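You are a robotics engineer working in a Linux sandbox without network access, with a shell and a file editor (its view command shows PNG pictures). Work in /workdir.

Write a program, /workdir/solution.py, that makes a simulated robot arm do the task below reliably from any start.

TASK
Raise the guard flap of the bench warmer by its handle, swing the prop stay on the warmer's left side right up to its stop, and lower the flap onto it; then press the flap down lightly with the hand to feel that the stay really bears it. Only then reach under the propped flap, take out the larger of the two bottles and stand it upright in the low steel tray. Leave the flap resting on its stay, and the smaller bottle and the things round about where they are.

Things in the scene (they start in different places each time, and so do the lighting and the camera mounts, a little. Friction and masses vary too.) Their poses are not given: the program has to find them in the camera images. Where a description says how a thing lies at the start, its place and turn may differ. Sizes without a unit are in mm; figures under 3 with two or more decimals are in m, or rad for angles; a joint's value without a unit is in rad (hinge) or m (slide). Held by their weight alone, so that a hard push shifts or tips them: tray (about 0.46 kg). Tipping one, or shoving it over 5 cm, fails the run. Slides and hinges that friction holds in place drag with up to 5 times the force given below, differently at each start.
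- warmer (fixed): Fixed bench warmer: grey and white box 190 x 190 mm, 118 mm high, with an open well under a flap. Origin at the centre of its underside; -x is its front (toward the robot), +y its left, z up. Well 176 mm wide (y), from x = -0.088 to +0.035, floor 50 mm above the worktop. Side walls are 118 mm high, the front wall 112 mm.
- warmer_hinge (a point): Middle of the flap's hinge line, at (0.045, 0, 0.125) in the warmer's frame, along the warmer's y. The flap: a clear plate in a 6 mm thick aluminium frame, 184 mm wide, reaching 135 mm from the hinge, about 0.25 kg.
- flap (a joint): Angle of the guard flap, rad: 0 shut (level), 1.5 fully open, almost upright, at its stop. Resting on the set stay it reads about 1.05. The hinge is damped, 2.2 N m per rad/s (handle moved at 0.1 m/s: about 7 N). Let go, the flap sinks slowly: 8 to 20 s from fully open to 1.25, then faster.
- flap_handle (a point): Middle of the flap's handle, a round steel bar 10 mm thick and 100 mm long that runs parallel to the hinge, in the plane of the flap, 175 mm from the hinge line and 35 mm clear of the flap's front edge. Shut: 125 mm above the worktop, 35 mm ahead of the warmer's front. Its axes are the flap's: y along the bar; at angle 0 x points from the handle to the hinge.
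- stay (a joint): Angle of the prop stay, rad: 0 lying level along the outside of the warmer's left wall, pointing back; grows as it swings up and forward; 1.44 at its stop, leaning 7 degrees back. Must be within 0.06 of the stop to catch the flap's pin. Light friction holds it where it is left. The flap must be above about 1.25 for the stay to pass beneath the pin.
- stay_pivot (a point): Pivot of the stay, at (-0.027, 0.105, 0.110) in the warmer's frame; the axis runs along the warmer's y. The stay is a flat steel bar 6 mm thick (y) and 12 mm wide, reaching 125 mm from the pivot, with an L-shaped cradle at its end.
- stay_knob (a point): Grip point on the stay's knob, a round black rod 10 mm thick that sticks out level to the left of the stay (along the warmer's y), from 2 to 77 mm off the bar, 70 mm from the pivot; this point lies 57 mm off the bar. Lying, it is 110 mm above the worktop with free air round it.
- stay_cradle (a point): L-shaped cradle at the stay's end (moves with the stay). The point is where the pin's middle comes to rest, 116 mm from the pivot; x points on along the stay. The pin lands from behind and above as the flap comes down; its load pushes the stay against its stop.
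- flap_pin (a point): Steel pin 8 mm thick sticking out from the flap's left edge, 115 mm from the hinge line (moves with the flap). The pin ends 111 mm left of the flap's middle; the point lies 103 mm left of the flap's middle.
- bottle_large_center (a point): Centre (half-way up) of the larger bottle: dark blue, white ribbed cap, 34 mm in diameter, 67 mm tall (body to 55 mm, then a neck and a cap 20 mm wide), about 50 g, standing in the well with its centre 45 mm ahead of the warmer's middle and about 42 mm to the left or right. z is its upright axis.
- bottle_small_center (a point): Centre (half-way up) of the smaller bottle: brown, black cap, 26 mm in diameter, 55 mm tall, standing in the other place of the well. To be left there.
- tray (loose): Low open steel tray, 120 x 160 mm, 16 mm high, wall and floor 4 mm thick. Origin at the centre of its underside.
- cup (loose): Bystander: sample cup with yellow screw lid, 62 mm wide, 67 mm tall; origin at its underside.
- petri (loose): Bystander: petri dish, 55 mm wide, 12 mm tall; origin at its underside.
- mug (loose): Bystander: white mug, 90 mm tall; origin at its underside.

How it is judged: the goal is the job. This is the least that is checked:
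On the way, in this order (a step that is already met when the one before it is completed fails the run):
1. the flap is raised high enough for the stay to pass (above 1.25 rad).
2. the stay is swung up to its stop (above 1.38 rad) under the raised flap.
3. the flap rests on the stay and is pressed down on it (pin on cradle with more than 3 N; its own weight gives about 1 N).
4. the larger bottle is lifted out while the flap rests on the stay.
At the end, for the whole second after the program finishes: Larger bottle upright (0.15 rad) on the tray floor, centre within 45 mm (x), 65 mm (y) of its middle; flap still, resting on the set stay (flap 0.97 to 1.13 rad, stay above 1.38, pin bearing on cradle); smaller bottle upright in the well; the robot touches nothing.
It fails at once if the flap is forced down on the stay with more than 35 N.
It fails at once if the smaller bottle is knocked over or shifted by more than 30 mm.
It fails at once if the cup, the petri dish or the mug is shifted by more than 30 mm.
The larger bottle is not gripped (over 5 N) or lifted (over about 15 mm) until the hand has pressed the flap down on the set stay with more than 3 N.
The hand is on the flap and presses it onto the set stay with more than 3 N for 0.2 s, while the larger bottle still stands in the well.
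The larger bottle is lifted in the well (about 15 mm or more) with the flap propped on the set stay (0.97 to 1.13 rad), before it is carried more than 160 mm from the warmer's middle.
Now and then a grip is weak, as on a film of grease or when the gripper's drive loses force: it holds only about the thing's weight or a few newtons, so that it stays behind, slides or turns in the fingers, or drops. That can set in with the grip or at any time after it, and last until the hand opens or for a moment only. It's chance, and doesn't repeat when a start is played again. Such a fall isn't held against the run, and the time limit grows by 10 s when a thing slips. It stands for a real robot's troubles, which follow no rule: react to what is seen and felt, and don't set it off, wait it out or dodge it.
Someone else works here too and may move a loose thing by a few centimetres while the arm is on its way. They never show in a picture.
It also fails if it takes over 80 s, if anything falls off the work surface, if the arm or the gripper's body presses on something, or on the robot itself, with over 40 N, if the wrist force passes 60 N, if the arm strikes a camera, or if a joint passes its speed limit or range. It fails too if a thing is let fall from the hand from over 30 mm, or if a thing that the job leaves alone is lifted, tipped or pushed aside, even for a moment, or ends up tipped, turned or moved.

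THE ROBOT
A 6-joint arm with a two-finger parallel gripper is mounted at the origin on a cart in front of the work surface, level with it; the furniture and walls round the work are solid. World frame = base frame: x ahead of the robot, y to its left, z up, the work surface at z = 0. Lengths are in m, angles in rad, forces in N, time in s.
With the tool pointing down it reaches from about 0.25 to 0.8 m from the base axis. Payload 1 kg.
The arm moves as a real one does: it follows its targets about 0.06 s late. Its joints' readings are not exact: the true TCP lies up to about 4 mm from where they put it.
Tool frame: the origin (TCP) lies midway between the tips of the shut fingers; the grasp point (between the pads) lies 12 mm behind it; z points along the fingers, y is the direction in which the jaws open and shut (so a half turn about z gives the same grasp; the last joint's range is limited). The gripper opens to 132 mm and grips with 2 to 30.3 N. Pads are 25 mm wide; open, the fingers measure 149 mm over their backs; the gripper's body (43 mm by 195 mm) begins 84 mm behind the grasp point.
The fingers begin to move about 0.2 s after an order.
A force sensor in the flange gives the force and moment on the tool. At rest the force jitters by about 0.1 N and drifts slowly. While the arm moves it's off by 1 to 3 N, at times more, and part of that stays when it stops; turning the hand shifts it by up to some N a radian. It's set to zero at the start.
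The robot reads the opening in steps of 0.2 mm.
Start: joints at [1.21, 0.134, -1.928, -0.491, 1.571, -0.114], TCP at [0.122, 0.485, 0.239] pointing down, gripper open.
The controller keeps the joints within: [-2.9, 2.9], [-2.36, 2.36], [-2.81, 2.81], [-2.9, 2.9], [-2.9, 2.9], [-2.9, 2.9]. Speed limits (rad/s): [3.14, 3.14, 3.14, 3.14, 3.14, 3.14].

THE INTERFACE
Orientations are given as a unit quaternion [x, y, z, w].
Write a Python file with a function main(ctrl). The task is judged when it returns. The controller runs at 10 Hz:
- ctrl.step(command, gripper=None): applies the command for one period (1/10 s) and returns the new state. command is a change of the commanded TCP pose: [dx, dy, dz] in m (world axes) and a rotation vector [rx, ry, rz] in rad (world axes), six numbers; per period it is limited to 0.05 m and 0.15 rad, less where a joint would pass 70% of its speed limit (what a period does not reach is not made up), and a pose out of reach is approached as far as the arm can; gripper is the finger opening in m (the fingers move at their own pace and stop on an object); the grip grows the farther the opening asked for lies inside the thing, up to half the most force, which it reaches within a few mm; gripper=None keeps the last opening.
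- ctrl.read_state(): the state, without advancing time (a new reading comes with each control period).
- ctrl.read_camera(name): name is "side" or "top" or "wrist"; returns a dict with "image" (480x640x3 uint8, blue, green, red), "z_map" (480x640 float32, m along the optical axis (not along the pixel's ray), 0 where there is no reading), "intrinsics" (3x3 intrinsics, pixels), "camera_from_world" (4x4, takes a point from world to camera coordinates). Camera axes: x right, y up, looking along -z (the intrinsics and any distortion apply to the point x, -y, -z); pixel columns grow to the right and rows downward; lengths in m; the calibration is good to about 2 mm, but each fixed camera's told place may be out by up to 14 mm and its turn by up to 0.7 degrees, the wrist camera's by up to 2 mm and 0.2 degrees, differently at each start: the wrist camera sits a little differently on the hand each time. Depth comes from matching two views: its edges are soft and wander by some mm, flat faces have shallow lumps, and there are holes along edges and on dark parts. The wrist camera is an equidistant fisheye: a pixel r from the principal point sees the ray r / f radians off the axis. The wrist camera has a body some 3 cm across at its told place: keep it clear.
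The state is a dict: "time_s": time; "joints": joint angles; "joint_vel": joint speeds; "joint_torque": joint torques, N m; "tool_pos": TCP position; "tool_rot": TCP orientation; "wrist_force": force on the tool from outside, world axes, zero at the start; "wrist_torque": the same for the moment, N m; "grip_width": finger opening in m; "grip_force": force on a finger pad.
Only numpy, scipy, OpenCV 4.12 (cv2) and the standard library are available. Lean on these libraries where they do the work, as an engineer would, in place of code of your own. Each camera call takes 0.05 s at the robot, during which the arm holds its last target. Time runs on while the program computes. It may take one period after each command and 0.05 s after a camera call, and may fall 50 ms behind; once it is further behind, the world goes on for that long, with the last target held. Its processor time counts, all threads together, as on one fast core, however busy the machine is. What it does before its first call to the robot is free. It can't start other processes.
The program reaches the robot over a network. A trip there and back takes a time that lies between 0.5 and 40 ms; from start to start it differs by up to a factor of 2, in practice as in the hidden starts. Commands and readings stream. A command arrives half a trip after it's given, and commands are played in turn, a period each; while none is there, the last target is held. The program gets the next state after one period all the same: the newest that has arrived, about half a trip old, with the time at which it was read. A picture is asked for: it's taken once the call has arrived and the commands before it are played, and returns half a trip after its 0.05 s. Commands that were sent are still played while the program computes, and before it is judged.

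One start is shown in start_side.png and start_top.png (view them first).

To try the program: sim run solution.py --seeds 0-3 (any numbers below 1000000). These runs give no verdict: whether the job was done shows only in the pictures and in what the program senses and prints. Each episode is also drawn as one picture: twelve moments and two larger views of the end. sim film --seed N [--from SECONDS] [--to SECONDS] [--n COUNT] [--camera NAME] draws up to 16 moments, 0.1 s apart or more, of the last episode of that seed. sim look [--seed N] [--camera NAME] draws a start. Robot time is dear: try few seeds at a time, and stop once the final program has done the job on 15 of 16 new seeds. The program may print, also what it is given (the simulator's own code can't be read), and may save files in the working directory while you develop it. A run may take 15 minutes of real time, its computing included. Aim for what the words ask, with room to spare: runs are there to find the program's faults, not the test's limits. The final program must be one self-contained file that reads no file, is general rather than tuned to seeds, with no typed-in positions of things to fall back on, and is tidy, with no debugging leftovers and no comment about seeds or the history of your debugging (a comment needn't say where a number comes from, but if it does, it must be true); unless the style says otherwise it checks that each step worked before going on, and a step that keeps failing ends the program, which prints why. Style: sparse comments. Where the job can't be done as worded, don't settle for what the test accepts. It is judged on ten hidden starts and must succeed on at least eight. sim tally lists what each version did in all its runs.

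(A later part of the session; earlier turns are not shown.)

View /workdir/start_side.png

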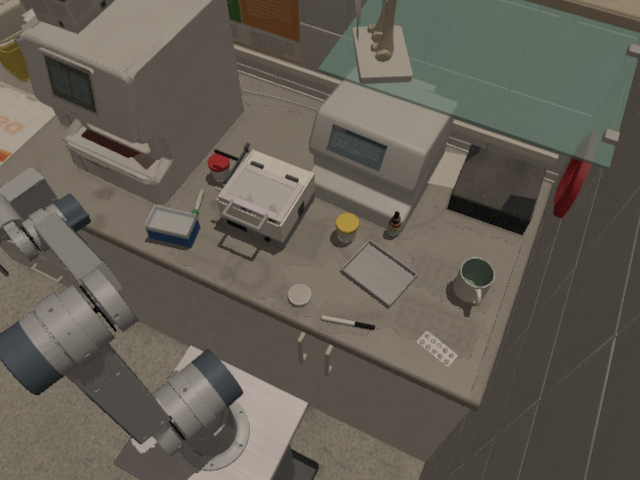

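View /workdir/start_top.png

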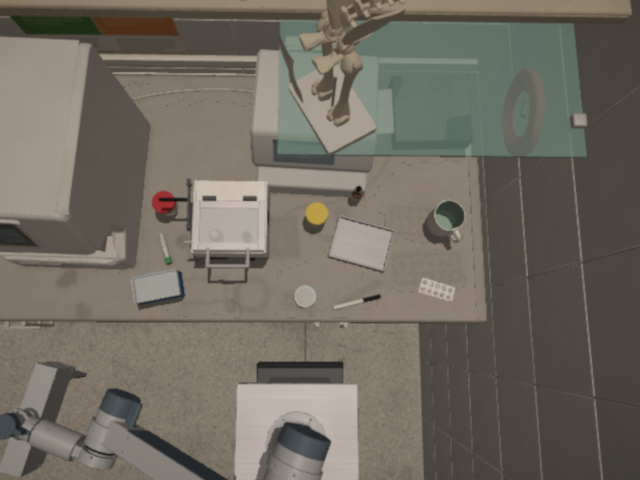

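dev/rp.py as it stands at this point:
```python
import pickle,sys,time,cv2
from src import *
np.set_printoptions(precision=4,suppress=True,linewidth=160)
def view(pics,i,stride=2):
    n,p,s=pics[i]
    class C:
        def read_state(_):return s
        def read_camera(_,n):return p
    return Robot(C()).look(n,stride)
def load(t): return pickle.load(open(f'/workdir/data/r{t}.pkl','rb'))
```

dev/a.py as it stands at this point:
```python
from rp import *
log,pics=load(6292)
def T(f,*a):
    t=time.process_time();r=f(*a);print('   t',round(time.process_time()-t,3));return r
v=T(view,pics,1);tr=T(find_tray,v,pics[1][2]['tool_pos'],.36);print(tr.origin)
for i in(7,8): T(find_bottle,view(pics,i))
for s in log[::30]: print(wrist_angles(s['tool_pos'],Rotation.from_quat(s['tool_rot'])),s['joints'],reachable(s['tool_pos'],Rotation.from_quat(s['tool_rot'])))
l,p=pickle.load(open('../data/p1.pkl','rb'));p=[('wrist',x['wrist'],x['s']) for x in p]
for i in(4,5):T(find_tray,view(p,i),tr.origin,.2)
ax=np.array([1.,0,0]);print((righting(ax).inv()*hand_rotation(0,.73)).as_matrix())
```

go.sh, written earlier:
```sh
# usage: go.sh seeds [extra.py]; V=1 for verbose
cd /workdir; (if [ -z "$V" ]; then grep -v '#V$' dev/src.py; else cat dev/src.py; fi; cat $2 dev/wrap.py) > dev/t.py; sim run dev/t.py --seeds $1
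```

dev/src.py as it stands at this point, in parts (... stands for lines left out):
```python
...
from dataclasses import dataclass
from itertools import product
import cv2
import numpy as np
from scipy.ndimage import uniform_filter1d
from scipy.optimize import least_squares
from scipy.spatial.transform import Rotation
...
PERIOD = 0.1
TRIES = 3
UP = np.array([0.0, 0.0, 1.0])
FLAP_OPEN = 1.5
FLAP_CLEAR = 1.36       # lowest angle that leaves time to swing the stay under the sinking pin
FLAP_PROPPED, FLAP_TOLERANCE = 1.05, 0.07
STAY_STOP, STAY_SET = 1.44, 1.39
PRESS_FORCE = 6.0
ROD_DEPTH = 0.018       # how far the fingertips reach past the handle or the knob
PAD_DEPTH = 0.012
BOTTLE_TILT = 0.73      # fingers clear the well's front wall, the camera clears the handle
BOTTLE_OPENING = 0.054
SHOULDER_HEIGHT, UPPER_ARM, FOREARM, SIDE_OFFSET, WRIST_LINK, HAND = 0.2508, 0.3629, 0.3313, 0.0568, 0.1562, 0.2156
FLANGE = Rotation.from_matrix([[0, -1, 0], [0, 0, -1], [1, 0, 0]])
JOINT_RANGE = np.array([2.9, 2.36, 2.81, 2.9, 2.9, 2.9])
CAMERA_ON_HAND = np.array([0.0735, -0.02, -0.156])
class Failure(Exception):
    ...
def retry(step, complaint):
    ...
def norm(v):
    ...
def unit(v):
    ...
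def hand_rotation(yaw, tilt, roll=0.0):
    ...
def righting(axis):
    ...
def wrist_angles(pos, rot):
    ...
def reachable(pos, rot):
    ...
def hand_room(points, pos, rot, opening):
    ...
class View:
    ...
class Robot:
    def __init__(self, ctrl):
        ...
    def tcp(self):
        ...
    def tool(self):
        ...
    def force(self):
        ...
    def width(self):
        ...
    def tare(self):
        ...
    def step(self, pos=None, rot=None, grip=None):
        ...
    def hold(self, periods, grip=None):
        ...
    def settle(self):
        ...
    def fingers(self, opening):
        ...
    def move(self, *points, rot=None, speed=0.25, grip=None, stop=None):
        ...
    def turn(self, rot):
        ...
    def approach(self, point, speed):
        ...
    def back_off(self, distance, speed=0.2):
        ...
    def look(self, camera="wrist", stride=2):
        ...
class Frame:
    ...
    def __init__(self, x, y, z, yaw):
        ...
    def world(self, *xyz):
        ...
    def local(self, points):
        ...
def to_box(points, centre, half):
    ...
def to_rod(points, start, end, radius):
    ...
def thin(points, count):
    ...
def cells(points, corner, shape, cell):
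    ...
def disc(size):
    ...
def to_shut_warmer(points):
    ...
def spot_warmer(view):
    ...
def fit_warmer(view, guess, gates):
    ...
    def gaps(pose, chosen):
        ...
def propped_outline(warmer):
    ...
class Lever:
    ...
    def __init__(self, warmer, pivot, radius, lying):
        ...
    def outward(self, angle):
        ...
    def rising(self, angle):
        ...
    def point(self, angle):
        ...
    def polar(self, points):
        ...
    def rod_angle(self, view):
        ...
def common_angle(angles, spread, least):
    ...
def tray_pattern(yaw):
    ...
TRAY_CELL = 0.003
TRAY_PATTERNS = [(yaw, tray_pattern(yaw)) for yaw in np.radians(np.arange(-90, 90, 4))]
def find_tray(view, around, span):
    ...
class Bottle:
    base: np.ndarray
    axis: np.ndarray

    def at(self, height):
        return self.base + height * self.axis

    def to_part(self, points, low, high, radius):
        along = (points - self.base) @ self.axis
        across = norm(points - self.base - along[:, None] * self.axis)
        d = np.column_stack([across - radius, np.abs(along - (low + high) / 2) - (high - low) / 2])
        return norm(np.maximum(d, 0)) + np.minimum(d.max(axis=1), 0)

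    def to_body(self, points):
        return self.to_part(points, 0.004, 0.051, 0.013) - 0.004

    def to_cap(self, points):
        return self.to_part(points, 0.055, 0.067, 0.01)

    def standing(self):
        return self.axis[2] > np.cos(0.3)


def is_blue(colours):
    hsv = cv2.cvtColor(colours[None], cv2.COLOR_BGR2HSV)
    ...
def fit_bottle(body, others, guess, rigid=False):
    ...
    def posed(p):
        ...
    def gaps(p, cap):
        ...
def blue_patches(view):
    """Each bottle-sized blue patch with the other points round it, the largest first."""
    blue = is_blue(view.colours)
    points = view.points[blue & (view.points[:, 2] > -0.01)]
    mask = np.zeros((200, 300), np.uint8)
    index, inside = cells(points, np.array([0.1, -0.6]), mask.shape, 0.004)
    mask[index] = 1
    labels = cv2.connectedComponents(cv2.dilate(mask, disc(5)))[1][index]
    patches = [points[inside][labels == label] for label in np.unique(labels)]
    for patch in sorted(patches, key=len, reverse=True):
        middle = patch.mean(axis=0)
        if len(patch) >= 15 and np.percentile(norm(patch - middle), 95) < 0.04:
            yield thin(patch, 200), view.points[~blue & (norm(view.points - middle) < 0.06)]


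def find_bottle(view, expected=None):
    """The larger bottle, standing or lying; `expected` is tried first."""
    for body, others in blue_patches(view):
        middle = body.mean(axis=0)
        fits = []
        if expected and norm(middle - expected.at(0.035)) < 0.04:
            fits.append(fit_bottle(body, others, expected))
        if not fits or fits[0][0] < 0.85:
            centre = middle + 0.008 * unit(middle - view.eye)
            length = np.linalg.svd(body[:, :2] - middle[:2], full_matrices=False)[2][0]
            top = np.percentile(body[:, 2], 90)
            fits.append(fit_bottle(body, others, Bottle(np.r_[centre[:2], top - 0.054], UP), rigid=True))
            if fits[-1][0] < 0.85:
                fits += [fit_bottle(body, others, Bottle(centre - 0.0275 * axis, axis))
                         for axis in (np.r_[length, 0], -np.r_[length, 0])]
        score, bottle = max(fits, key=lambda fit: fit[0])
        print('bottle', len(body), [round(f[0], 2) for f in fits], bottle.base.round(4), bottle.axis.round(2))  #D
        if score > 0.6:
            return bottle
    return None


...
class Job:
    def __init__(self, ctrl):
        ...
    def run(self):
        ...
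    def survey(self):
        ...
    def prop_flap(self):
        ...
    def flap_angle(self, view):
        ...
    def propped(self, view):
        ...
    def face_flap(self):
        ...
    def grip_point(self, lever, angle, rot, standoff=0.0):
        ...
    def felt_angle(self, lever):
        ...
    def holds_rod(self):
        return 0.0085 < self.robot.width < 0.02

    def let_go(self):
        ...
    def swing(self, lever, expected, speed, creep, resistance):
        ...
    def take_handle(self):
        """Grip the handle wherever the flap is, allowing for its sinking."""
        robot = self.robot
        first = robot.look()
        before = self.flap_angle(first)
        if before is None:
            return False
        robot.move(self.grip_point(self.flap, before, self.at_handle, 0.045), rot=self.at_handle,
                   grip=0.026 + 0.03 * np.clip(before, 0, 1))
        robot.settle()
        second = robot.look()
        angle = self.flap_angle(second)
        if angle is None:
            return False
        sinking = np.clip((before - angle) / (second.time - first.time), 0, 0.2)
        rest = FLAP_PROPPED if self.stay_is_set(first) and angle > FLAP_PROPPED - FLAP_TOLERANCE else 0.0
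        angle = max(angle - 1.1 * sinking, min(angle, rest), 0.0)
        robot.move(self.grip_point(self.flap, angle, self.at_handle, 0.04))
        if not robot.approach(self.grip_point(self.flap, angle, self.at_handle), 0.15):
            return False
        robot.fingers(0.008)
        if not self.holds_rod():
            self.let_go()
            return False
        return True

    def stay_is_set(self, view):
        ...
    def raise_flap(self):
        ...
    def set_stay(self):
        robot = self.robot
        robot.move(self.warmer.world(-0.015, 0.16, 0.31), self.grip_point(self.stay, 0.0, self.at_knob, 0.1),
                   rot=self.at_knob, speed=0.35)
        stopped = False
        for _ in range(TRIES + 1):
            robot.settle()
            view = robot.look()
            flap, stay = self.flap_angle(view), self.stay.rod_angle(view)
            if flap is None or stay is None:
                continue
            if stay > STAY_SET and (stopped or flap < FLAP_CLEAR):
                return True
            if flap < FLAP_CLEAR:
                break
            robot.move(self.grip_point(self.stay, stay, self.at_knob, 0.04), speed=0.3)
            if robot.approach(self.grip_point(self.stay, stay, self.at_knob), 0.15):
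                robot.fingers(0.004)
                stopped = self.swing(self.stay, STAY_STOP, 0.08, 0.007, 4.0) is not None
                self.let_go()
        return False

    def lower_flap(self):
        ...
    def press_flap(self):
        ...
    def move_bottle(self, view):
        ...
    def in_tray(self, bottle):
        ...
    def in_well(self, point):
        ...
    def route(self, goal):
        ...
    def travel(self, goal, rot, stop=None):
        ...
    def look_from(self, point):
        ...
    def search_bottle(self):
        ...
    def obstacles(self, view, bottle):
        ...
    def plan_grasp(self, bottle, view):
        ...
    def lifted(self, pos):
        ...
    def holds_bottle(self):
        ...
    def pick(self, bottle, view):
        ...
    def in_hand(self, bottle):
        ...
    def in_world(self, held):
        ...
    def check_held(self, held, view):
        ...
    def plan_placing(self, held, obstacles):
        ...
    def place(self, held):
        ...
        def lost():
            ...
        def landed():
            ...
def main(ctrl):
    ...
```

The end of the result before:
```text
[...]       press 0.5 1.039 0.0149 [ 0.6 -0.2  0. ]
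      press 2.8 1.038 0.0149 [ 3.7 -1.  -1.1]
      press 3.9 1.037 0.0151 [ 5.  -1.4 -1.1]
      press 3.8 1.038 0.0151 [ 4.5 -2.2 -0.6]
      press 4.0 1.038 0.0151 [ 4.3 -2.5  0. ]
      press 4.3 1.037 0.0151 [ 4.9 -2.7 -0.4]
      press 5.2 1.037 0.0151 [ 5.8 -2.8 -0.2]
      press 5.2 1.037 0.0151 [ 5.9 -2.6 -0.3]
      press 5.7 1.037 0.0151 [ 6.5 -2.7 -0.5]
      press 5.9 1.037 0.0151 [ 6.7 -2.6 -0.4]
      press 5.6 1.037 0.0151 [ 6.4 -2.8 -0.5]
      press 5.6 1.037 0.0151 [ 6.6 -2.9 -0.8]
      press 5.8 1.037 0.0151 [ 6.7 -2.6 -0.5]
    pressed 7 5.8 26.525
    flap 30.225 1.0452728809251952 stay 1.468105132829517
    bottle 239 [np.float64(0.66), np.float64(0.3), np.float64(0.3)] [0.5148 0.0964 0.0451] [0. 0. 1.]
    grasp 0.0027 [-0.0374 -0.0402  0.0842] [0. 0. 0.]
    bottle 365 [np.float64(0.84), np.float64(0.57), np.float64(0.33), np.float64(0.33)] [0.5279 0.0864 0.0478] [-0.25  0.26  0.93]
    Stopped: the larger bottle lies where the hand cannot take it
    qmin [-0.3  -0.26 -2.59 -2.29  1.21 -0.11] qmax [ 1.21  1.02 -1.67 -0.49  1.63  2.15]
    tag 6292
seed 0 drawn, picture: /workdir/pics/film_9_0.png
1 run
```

```bash
cd /workdir/dev; cat > a.py <<'E'
from rp import *
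log,pics=load(6292)
W=Frame(0.5664,0.1283,-0.0021,-0.1706);out=[]
for i in(-2,-1):
    v=view(pics,i,1);L=W.local(v.points);k=(abs(L-[-.045,-.042,.1])<[.03,.03,.06]).all(1);L=L[k];C=v.colours[k];b=is_blue(C)
    cap=L[L[:,2]>.113];c=cap.mean(0);print(c,np.median(cap[:,2]),len(cap),b.sum())
    im=np.full((600,900,3),255,'u1')
    for p,q in zip(L,b):
        col=(255,0,0) if q else (0,0,200)
        cv2.circle(im,(int(np.hypot(*(p-c)[:2])*7000),int((.125-p[2])*7000)),1,col,-1)
        cv2.circle(im,(int(600-(p-c)[1]*7000),int(300-(p-c)[0]*7000)),1,col,-1) if p[2]>.06 else 0
    cv2.rectangle(im,(0,140),(119,525),(0,150,0));cv2.rectangle(im,(0,56),(70,140),(0,150,0));cv2.circle(im,(600,300),119,(0,150,0))
    out.append(np.hstack([im,cv2.resize(pics[i][1]['image'],(800,600))]))
cv2.imwrite('../pics/a.png',np.vstack(out))
E
python3 a.py; cd ..; sim film --seed 0 --from 14.4 --to 16.8 --n 6 --camera wrist
```

View /workdir/pics/a.png

```text
[-0.0476 -0.0383  0.1148] 0.11480495346071792 390 918
[-0.0481 -0.0392  0.1154] 0.11551509741041592 950 1420
picture: /workdir/pics/part_0_0.png
```

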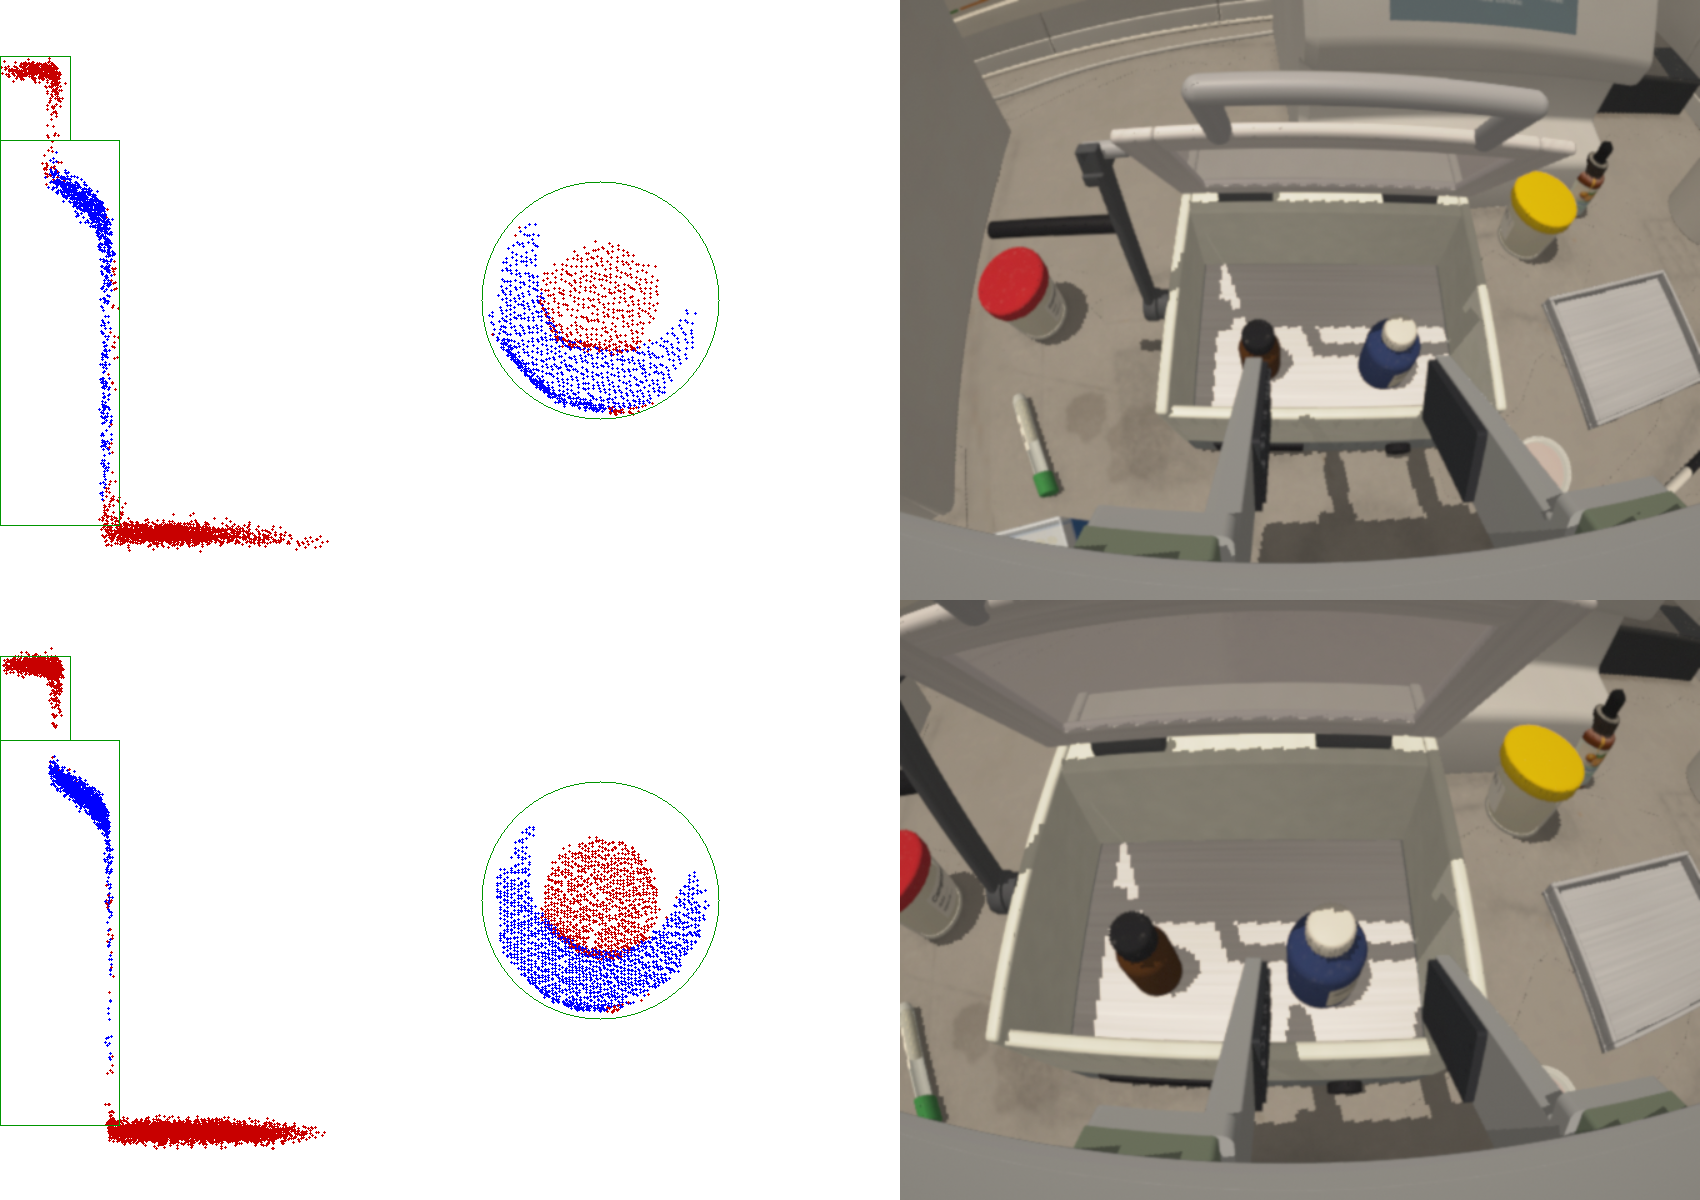

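```bash
cd /workdir; python3 - <<'E'
s=open('dev/src.py').read()
a=s.index("    def to_part(");b=s.index("    def standing")
s=s[:a]+'''    def profile(self, points):
        along = (points - self.base) @ self.axis
        return along, norm(points - self.base - along[:, None] * self.axis)

    def to_body(self, points):
        along, across = self.profile(points)
        shoulder = 0.67 * (across - 0.016) + 0.74 * (along - 0.045)
        return np.max([across - 0.0162, shoulder, -along, along - 0.055], axis=0)

    def to_cap(self, points):
        along, across = self.profile(points)
        return np.max([across - 0.009, 0.053 - along, along - 0.0665], axis=0)

'''+s[b:]
s=s.replace("top - 0.054","top - 0.05").replace("cv2.dilate(mask, disc(5))","cv2.dilate(mask, disc(9))").replace("centre - 0.0275 * axis","centre - 0.026 * axis")
s=s.replace("robot.fingers(0.008)","robot.fingers(0.004)").replace("return 0.0085 < self.robot.width < 0.02","return 0.007 < self.robot.width < 0.02")
open('dev/src.py','w').write(s)
E
cd dev; cat > a.py <<'E'
from rp import *
log,pics=load(6292)
W=Frame(0.5664,0.1283,-0.0021,-0.1706);b=None
for i in(-4,-3,-2,-1):
    v=view(pics,i);t=time.time();b=find_bottle(v);print(time.time()-t,b and W.local(b.base));find_bottle(v,b)
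    if b:find_bottle(v,Bottle(b.base+[.008,0,.004],unit(np.array([-.2,0,1]))))
E
python3 a.py
```

View /workdir/pics/part_0_0.png

```text
bottle 202 [np.float64(0.22), np.float64(0.17), np.float64(0.19)] [ 0.4066  0.3253 -0.0044] [0. 0. 1.]
bottle 71 [np.float64(1.0)] [0.5151 0.0994 0.0471] [0. 0. 1.]
0.2597792148590088 [-0.0457 -0.0372  0.0492]
bottle 202 [np.float64(0.22), np.float64(0.17), np.float64(0.19)] [ 0.4066  0.3253 -0.0044] [0. 0. 1.]
bottle 71 [np.float64(1.0)] [0.5147 0.0997 0.0471] [ 0.01 -0.01  1.  ]
bottle 202 [np.float64(0.22), np.float64(0.17), np.float64(0.19)] [ 0.4066  0.3253 -0.0044] [0. 0. 1.]
bottle 71 [np.float64(1.0)] [0.5149 0.0997 0.0471] [ 0.   -0.01  1.  ]
bottle 230 [np.float64(0.18), np.float64(0.16), np.float64(0.15)] [ 0.4075  0.3248 -0.0068] [0. 0. 1.]
bottle 60 [np.float64(1.0)] [0.5154 0.0978 0.0469] [0. 0. 1.]
0.2323460578918457 [-0.0451 -0.0387  0.049 ]
bottle 230 [np.float64(0.18), np.float64(0.16), np.float64(0.15)] [ 0.4075  0.3248 -0.0068] [0. 0. 1.]
bottle 60 [np.float64(0.98)] [0.5145 0.0993 0.0468] [ 0.01 -0.04  1.  ]
bottle 230 [np.float64(0.18), np.float64(0.16), np.float64(0.15)] [ 0.4075  0.3248 -0.0068] [0. 0. 1.]
bottle 60 [np.float64(0.98)] [0.518  0.097  0.0469] [-0.09  0.03  1.  ]
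bottle 239 [np.float64(1.0)] [0.5138 0.0976 0.0463] [0. 0. 1.]
0.04853558540344238 [-0.0466 -0.0392  0.0484]
bottle 239 [np.float64(1.0)] [0.5136 0.0975 0.0463] [0.01 0.   1.  ]
bottle 239 [np.float64(1.0)] [0.5136 0.0975 0.0463] [0.01 0.   1.  ]
bottle 365 [np.float64(1.0)] [0.5134 0.0973 0.0469] [0. 0. 1.]
0.05864667892456055 [-0.0469 -0.0396  0.049 ]
bottle 365 [np.float64(1.0)] [0.5131 0.0974 0.0469] [ 0.01 -0.    1.  ]
bottle 365 [np.float64(1.0)] [0.5131 0.0974 0.0469] [ 0.01 -0.    1.  ]
```

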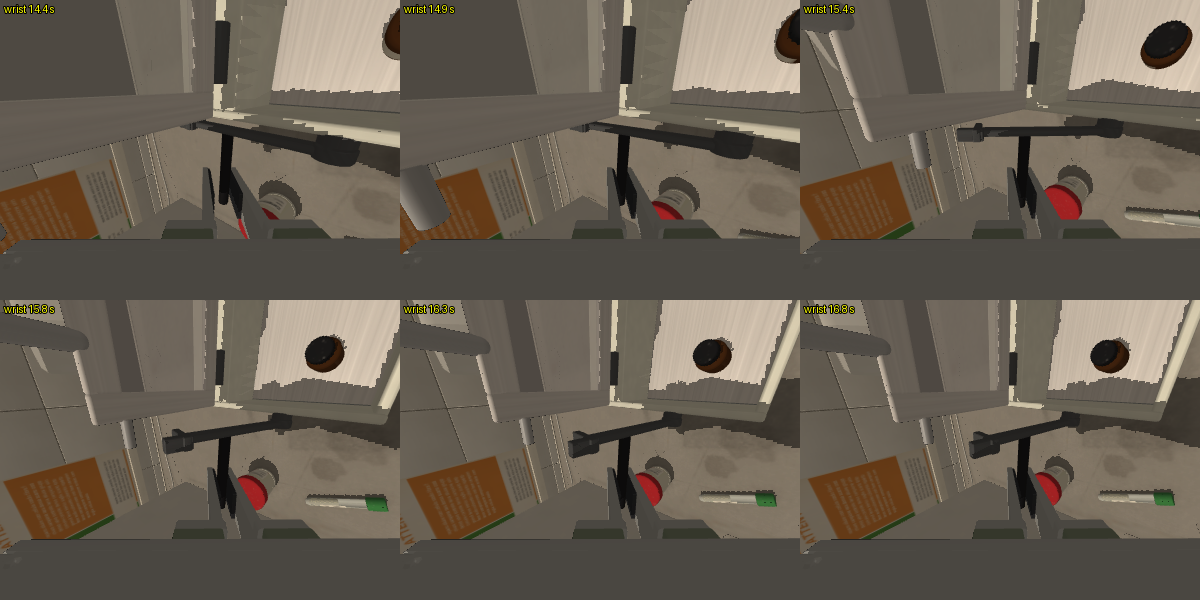

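```bash
cd /workdir; sed -i 's/    if i in.*XXX//' dev/src.py; bash dev/go.sh 0-2 | sed 's/np.float64//g'
```

```text
seed 0: ran (43.77 s, 0.4 s of it while the program computed)
  peaks (forces smoothed over 0.04 s; joint_speed as a share of its limit): {'wrist_N': 23.56, 'joint_speed': 0.51}
  printed:
    warmer [ 0.5669  0.1286 -0.0012 -0.1684] 0.9771973466003316
    tray 0.99 (array([ 0.502, -0.157,  0.   ]), (0.03))
    warmer [ 0.5667  0.1282 -0.0021 -0.1716] 0.9807933194154489
    flap 4.8167 0.007444456141902624 stay None
    flap 5.775 0.0024143870889506602 stay 0.008088752521598299
    stop 1.488 9.6 2.3 11.0583
    flap 13.1583 1.4776192305153206 stay 0.0014504720025534908
    stop 1.38 12.3 5.9 16.8417
    flap 17.8417 1.42715697532206 stay 1.454500983474931
    flap 19.525 1.3995908742035663 stay 1.460946880438284
    flap 20.4 1.3815803456212483 stay None
    stop 1.051 3.3 1.0 24.575
    pressed 7 5.6 26.675
    flap 30.375 1.0436850555416994 stay 1.4676411094056725
    bottle 217 [(1.0)] [0.514  0.0979 0.0462] [0. 0. 1.]
    grasp 0.0025 [-0.0387 -0.0388  0.0854] [0. 0. 0.]
    bottle 379 [(1.0)] [0.513  0.0978 0.0469] [ 0.01 -0.01  1.  ]
    grasp 0.0027 [-0.0389 -0.0396  0.086 ] [0. 0. 0.]
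    grip 0.033233 15.146984468592564 [-0.8 -0.8  1.2] 33.0417
    bottle 228 [(1.0)] [0.5119 0.0977 0.1365] [-0.01 -0.01  1.  ]
    held [ 0.0012 -0.0008  0.0006] [-0.01  0.01 -0.01] 0.033233 15.146287159186613
    placing 0.02 [ 0.5116 -0.1573  0.0382] [ 0. -0.  0.]
    bottle 219 [(1.0)] [ 0.4999 -0.154   0.0772] [0.03 0.01 1.  ]
    held [ 0.0008 -0.      0.0001] [ 0.01 -0.01  0.01] 0.033233 15.146222155290161
    tray 0.56 (array([ 0.501, -0.157,  0.   ]), (0.03))
    placing 0.02 [ 0.5111 -0.1578  0.0391] [ 0. -0.  0.]
    bottle 224 [(1.0)] [ 0.5033 -0.1587  0.0284] [0.01 0.02 1.  ]
    held [ 0.0004  0.0003 -0.0001] [ 0.01 -0.02  0.01] 0.033233 15.146339793936932
    tray 0.58 (array([ 0.501, -0.158,  0.   ]), (0.03))
    placing 0.02 [ 0.5106 -0.1583  0.0392] [ 0. -0.  0.]
    down True -0.0013 [-1.7  0.4  5.2] 0.033233 38.7167
    bottle 366 [(1.0)] [ 0.5034 -0.1577  0.0011] [0.02 0.   1.  ]
    tray 0.8 (array([ 0.5  , -0.158,  0.   ]), (0.03))
    flap 42.3833 1.0435505793467728 stay 1.470456964069347
    Done: the flap is propped and the larger bottle stands in the tray.
    qmin [-0.53 -0.26 -2.59 -2.47  1.21 -0.27] qmax [ 1.21  1.08 -1.67 -0.49  1.81  2.15]
    tag 6292
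seed 1: ran (32.35 s, 0.28 s of it while the program computed)
  peaks (forces smoothed over 0.04 s; joint_speed as a share of its limit): {'wrist_N': 32.76, 'joint_speed': 0.54}
  printed:
    warmer [ 0.562   0.1802 -0.0007  0.1617] 0.9704347826086956
    tray 0.99 (array([ 0.498, -0.119,  0.   ]), (-0.1))
    warmer [ 5.634e-01  1.790e-01 -5.000e-04  1.612e-01] 0.9764150943396226
    flap 4.7 0.001084088177277004 stay None
    flap 5.65 0.0012471439517565209 stay 0.2403694848161785
    stop 1.475 12.9 0.7 10.8333
    flap 12.9333 1.473092851862809 stay 0.23570084182560186
    stop 1.412 10.2 3.8 16.1083
    flap 17.1083 1.439893361187443 stay 1.4677363538060204
    flap 18.7917 1.4191475740700332 stay 1.4662776027148146
    flap 19.6667 1.406581214009365 stay 1.4619819629048325
    stop 1.038 4.6 1.8 25.25
    pressed 7 6.0 27.15
    flap 30.85 1.0325632079764508 stay 1.4940006850383838
    bottle 170 [(0.55), (0.65), (0.61)] [0.4303 0.3316 0.0038] [-0.57 -0.05  0.82]
    Stopped: the larger bottle lies where the hand cannot take it
    qmin [-0.31 -0.29 -2.54 -2.08  1.39 -0.45] qmax [ 1.21  0.95 -1.79 -0.49  1.8   1.89]
    tag 7634
seed 2: ran (44.08 s, 0.39 s of it while the program computed)
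  peaks (forces smoothed over 0.04 s; joint_speed as a share of its limit): {'wrist_N': 22.86, 'joint_speed': 0.52}; upsets: ['tray was moved 19 mm at 35.6 s']
  printed:
    warmer [ 0.5542  0.1296 -0.0016 -0.1462] 0.9749804534792806
    tray 0.98 (array([ 0.504, -0.113,  0.   ]), (0.17))
    warmer [ 0.5532  0.1305 -0.0023 -0.143 ] 0.9775518847945786
    flap 4.7667 0.010869409420110322 stay None
    flap 5.7083 0.003009163739137773 stay 0.19873514280069465
    stop 1.49 6.6 1.9 10.975
    flap 13.075 1.4909890198806934 stay 0.1926202531658034
    stop 1.464 11.4 5.6 17.4417
    flap 18.4417 1.4498338575280372 stay 1.442789136424111
    flap 20.0083 1.432858966204019 stay 1.43990986589213
    flap 20.875 1.425651842843721 stay 1.446447486901459
    stop 1.053 3.7 1.0 25.65
    pressed 7 5.4 27.35
    flap 31.05 1.0427491738332932 stay 1.4554952035631055
    bottle 242 [(1.0)] [0.4998 0.096  0.0462] [0. 0. 1.]
    grasp 0.0017 [-0.0399 -0.0418  0.0855] [0. 0. 0.]
    bottle 381 [(1.0)] [0.4993 0.0959 0.0467] [ 0.02 -0.01  1.  ]
    grasp 0.0024 [-0.0394 -0.0424  0.0861] [0. 0. 0.]
    grip 0.032835 15.151261570020774 [-0.8 -0.8  1. ] 33.6833
    bottle 235 [(1.0)] [0.4984 0.0952 0.1359] [0.04 0.02 1.  ]
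    held [ 0.0009 -0.      0.0008] [ 0.03 -0.02  0.02] 0.032636000000000005 15.144637628691271
    placing 0.02 [ 0.5139 -0.1134  0.0387] [ 0. -0.  0.]
    bottle 229 [(1.0)] [ 0.5027 -0.1113  0.0776] [0.04 0.02 1.  ]
    held [0.0014 0.     0.0009] [ 0.02 -0.02  0.02] 0.032636000000000005 15.144760840048548
    tray 0.79 (array([ 0.521, -0.122,  0.   ]), (0.1))
    placing 0.0295 [ 0.5314 -0.1229  0.0384] [ 0. -0.  0.]
    bottle 233 [(1.0)] [ 0.525  -0.1232  0.0277] [0.02 0.02 1.  ]
    held [ 0.0013 -0.0001  0.001 ] [ 0.02 -0.02  0.02] 0.032636000000000005 15.144904415938072
    tray 0.63 (array([ 0.521, -0.123,  0.   ]), (0.17))
    placing 0.02 [ 0.5309 -0.1234  0.0385] [ 0. -0.  0.]
    down True -0.0013 [-0.9  0.2  4.1] 0.032636000000000005 39.1583
    bottle 390 [(1.0)] [ 0.5253 -0.122   0.0009] [ 0.02 -0.02  1.  ]
    tray 0.82 (array([ 0.52 , -0.123,  0.   ]), (0.17))
    flap 42.7083 1.0437106738299105 stay 1.460217411684843
    Done: the flap is propped and the larger bottle stands in the tray.
    qmin [-0.43 -0.28 -2.62 -2.45  1.21 -0.22] qmax [ 1.21  1.08 -1.74 -0.49  1.76  2.14]
    tag 1704
seed 0 drawn, picture: /workdir/pics/film_12_0.png
seed 1 drawn, picture: /workdir/pics/film_12_1.png
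seed 2 drawn, picture: /workdir/pics/film_12_2.png
3 run
```

```bash
cd /workdir/dev; cat > a.py <<'E'
from rp import *
log,pics=load(7634)
im=pics[-1][1]['image'];hsv=cv2.cvtColor(im,cv2.COLOR_BGR2HSV)
m=is_blue(im.reshape(-1,3)).reshape(480,640)
cv2.imwrite('../pics/a.png',np.hstack([im,cv2.cvtColor(m.astype('u1')*255,8)]))
F=np.array([s['wrist_force'] for s in log]);t=np.array([s['time_s'] for s in log])
k=(t>6)&(t<17)
for a,f,s in zip(t[k],F[k],np.array(log)[k]):print(round(a,1),(f-F[t>(5.5 if a<11.5 else 12.8)][0]).round(1),s['grip_width'],end=' | ')
E
python3 a.py
```

View /workdir/pics/a.png

View /workdir/pics/film_12_2.png

```text
6.0 [-0.7 -1.1  1.1] 0.026069000000000002 | 6.1 [-0.8 -0.2  0.2] 0.026069000000000002 | 6.2 [-0.9  0.2  1.1] 0.026069000000000002 | 6.3 [-1.2 -0.4  0.6] 0.026069000000000002 | 6.4 [0.4 0.5 0. ] 0.026069000000000002 | 6.5 [ 0.  -0.1  0. ] 0.026069000000000002 | 6.6 [ 0.3 -0.3  0.5] 0.026069000000000002 | 6.7 [-0.5 -0.4  1. ] 0.026069000000000002 | 6.8 [-13.9  -3.2   5.8] 0.016318000000000003 | 6.9 [-16.6  -3.    6.1] 0.009751000000000001 | 7.0 [-16.6  -3.2   6.3] 0.009751000000000001 | 7.1 [-12.6  -2.1   0.1] 0.009751000000000001 | 7.2 [-7.3 -1.6 -6. ] 0.009751000000000001 | 7.3 [-11.5  -2.5  -6.9] 0.009751000000000001 | 7.4 [-1.2 -0.6 -8.7] 0.009751000000000001 | 7.5 [-1.1 -1.  -8.2] 0.009751000000000001 | 7.6 [-2.1 -1.4 -7.1] 0.009751000000000001 | 7.7 [-5.3 -1.5 -5.5] 0.009751000000000001 | 7.8 [-9.6 -2.2 -4.8] 0.009751000000000001 | 7.9 [-12.7  -4.1  -2.6] 0.009751000000000001 | 8.0 [-17.3  -4.   -0.6] 0.009751000000000001 | 8.1 [-19.   -4.7   1. ] 0.009751000000000001 | 8.2 [-21.6  -4.7   1.9] 0.009751000000000001 | 8.3 [-20.8  -6.    3.5] 0.009751000000000001 | 8.4 [-19.2  -5.2   2.5] 0.009751000000000001 | 8.5 [-18.2  -4.8   2.9] 0.009751000000000001 | 8.6 [-16.4  -4.2   3.4] 0.009751000000000001 | 8.7 [-14.   -4.2   2.3] 0.009751000000000001 | 8.8 [-14.4  -4.5   3.3] 0.009751000000000001 | 8.9 [-10.9  -3.2  -0.9] 0.009751000000000001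 | 9.0 [ -0.9  -0.9 -10.8] 0.009751000000000001 | 9.1 [-4.5 -1.3 -9. ] 0.009751000000000001 | 9.2 [-4.9 -1.1 -8.7] 0.009751000000000001 | 9.3 [-5.5 -1.3 -7.8] 0.009751000000000001 | 9.4 [-5.6 -1.6 -6.7] 0.009751000000000001 | 9.5 [-7.1 -1.  -6.1] 0.009751000000000001 | 9.6 [-7.4 -1.8 -5.2] 0.009751000000000001 | 9.7 [-7.1 -1.6 -4.1] 0.009751000000000001 | 9.8 [-7.1 -2.  -4.2] 0.009751000000000001 | 9.9 [-5.3 -1.1 -5.1] 0.009751000000000001 | 10.0 [-3.1 -0.6 -4.2] 0.009751000000000001 | 10.1 [-2.3 -0.4 -2.9] 0.009751000000000001 | 10.2 [-1.8 -0.3 -2.6] 0.009751000000000001 | 10.3 [-1.8  0.1 -1.9] 0.009751000000000001 | 10.4 [-1.9  0.2  0.1] 0.009751000000000001 | 10.5 [-1.9  0.8  0.5] 0.009751000000000001 | 10.6 [-1.8  0.7  1. ] 0.009751000000000001 | 10.7 [-2.9  0.2  2.6] 0.009751000000000001 | 10.8 [-14.3  -2.6   7.2] 0.009751000000000001 | 10.9 [-19.4  -3.7   9. ] 0.009751000000000001 | 11.0 [-19.2  -3.4   9.2] 0.009751000000000001 | 11.1 [-0.4 -0.8 -0.2] 0.019502000000000002 | 11.2 [-0.5 -1.1  0.7] 0.030447000000000002 | 11.3 [ 0.1  0.2 -0. ] 0.03184 | 11.4 [-0.8 -1.  -0.9] 0.032039000000000005 | 11.5 [-0.7  0.1  3. ] 0.032039000000000005 | 11.6 [-1.2  0.9  2.9] 0.032039000000000005 | 11.7 [ 0.3 -0.2  2.3] 0.032039000000000005 | 11.8 [ 0.2 -1.   4.3] 0.032039000000000005 | 11.9 [ 0.1 -0.5  3.9] 0.032039000000000005 | 12.0 [0.  0.1 2.5] 0.032039000000000005 | 12.1 [-0.7  0.9  1.8] 0.032039000000000005 | 12.2 [-1.8  2.6  3.7] 0.032039000000000005 | 12.3 [-0.4  1.   3.1] 0.032039000000000005 | 12.4 [-1.7 -0.3  3.4] 0.032039000000000005 | 12.5 [-1.4  0.3  1.8] 0.032039000000000005 | 12.6 [-1.6  0.4  1.5] 0.032039000000000005 | 12.7 [-1.1  0.2  1.3] 0.032039000000000005 | 12.8 [0. 0. 0.] 0.032039000000000005 | 12.9 [-0.5  0.8  1.3] 0.032039000000000005 | 13.1 [-1.8  0.4  1.8] 0.032039000000000005 | 13.2 [-1.6  0.4  3.1] 0.032039000000000005 | 13.3 [-0.8  0.9  0.8] 0.032039000000000005 | 13.4 [-1.   0.3  0.4] 0.032039000000000005 | 13.5 [-0.9  0.8  1.9] 0.032039000000000005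 | 13.6 [-1.6  0.1  1.2] 0.032039000000000005 | 13.7 [-1.7  0.9  1.1] 0.032039000000000005 | 13.8 [-0.2  0.2  1. ] 0.032039000000000005 | 13.9 [-1.1  0.2  0.4] 0.032039000000000005 | 14.0 [-0.5  0.4  1. ] 0.032039000000000005 | 14.1 [-1.   0.2  1.7] 0.032039000000000005 | 14.2 [-10.4  -4.4   1.6] 0.022288000000000002 | 14.3 [-21.8  -3.2  -2.9] 0.009751000000000001 | 14.4 [-21.4  -3.1  -2.5] 0.009751000000000001 | 14.5 [-20.8  -2.8  -3.5] 0.009751000000000001 | 14.6 [-12.    3.6  -6.6] 0.009751000000000001 | 14.7 [-9.8  3.4 -6.7] 0.009751000000000001 | 14.8 [-8.1  4.1 -8.2] 0.009751000000000001 | 14.9 [-7.5  5.2 -7.7] 0.009751000000000001 | 15.0 [-5.5  4.2 -8.6] 0.009751000000000001 | 15.1 [-4.2  4.5 -7.9] 0.009751000000000001 | 15.2 [-2.6  6.4 -9.3] 0.009552000000000001 | 15.3 [ -2.4   6.9 -10.2] 0.009552000000000001 | 15.4 [ -1.2   7.1 -10.1] 0.009353 | 15.5 [ -0.6   7.  -11.2] 0.009154 | 15.6 [ -0.5   7.  -11.3] 0.009154 | 15.7 [ -0.4   7.6 -10.8] 0.008955000000000001 | 15.8 [  0.2   8.1 -10.4] 0.008955000000000001 | 15.9 [ -0.1   8.4 -10.2] 0.008955000000000001 | 16.0 [ 2.   8.2 -9.6] 0.008955000000000001 | 16.1 [  6.5   9.7 -10.7] 0.008955000000000001 | 16.2 [  9.5  11.2 -11.5] 0.008955000000000001 | 16.3 [  9.5  11.4 -11.4] 0.008955000000000001 | 16.4 [-1.1  0.3  1.4] 0.018905 | 16.5 [-1.   0.1  0.3] 0.030248 | 16.6 [-0.6  0.7  0.4] 0.03184 | 16.7 [-0.7  0.8  0.7] 0.032039000000000005 | 16.8 [-2.1  0.5  0.9] 0.032039000000000005 | 16.9 [-1.  -0.2  0.5] 0.032039000000000005 |
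```

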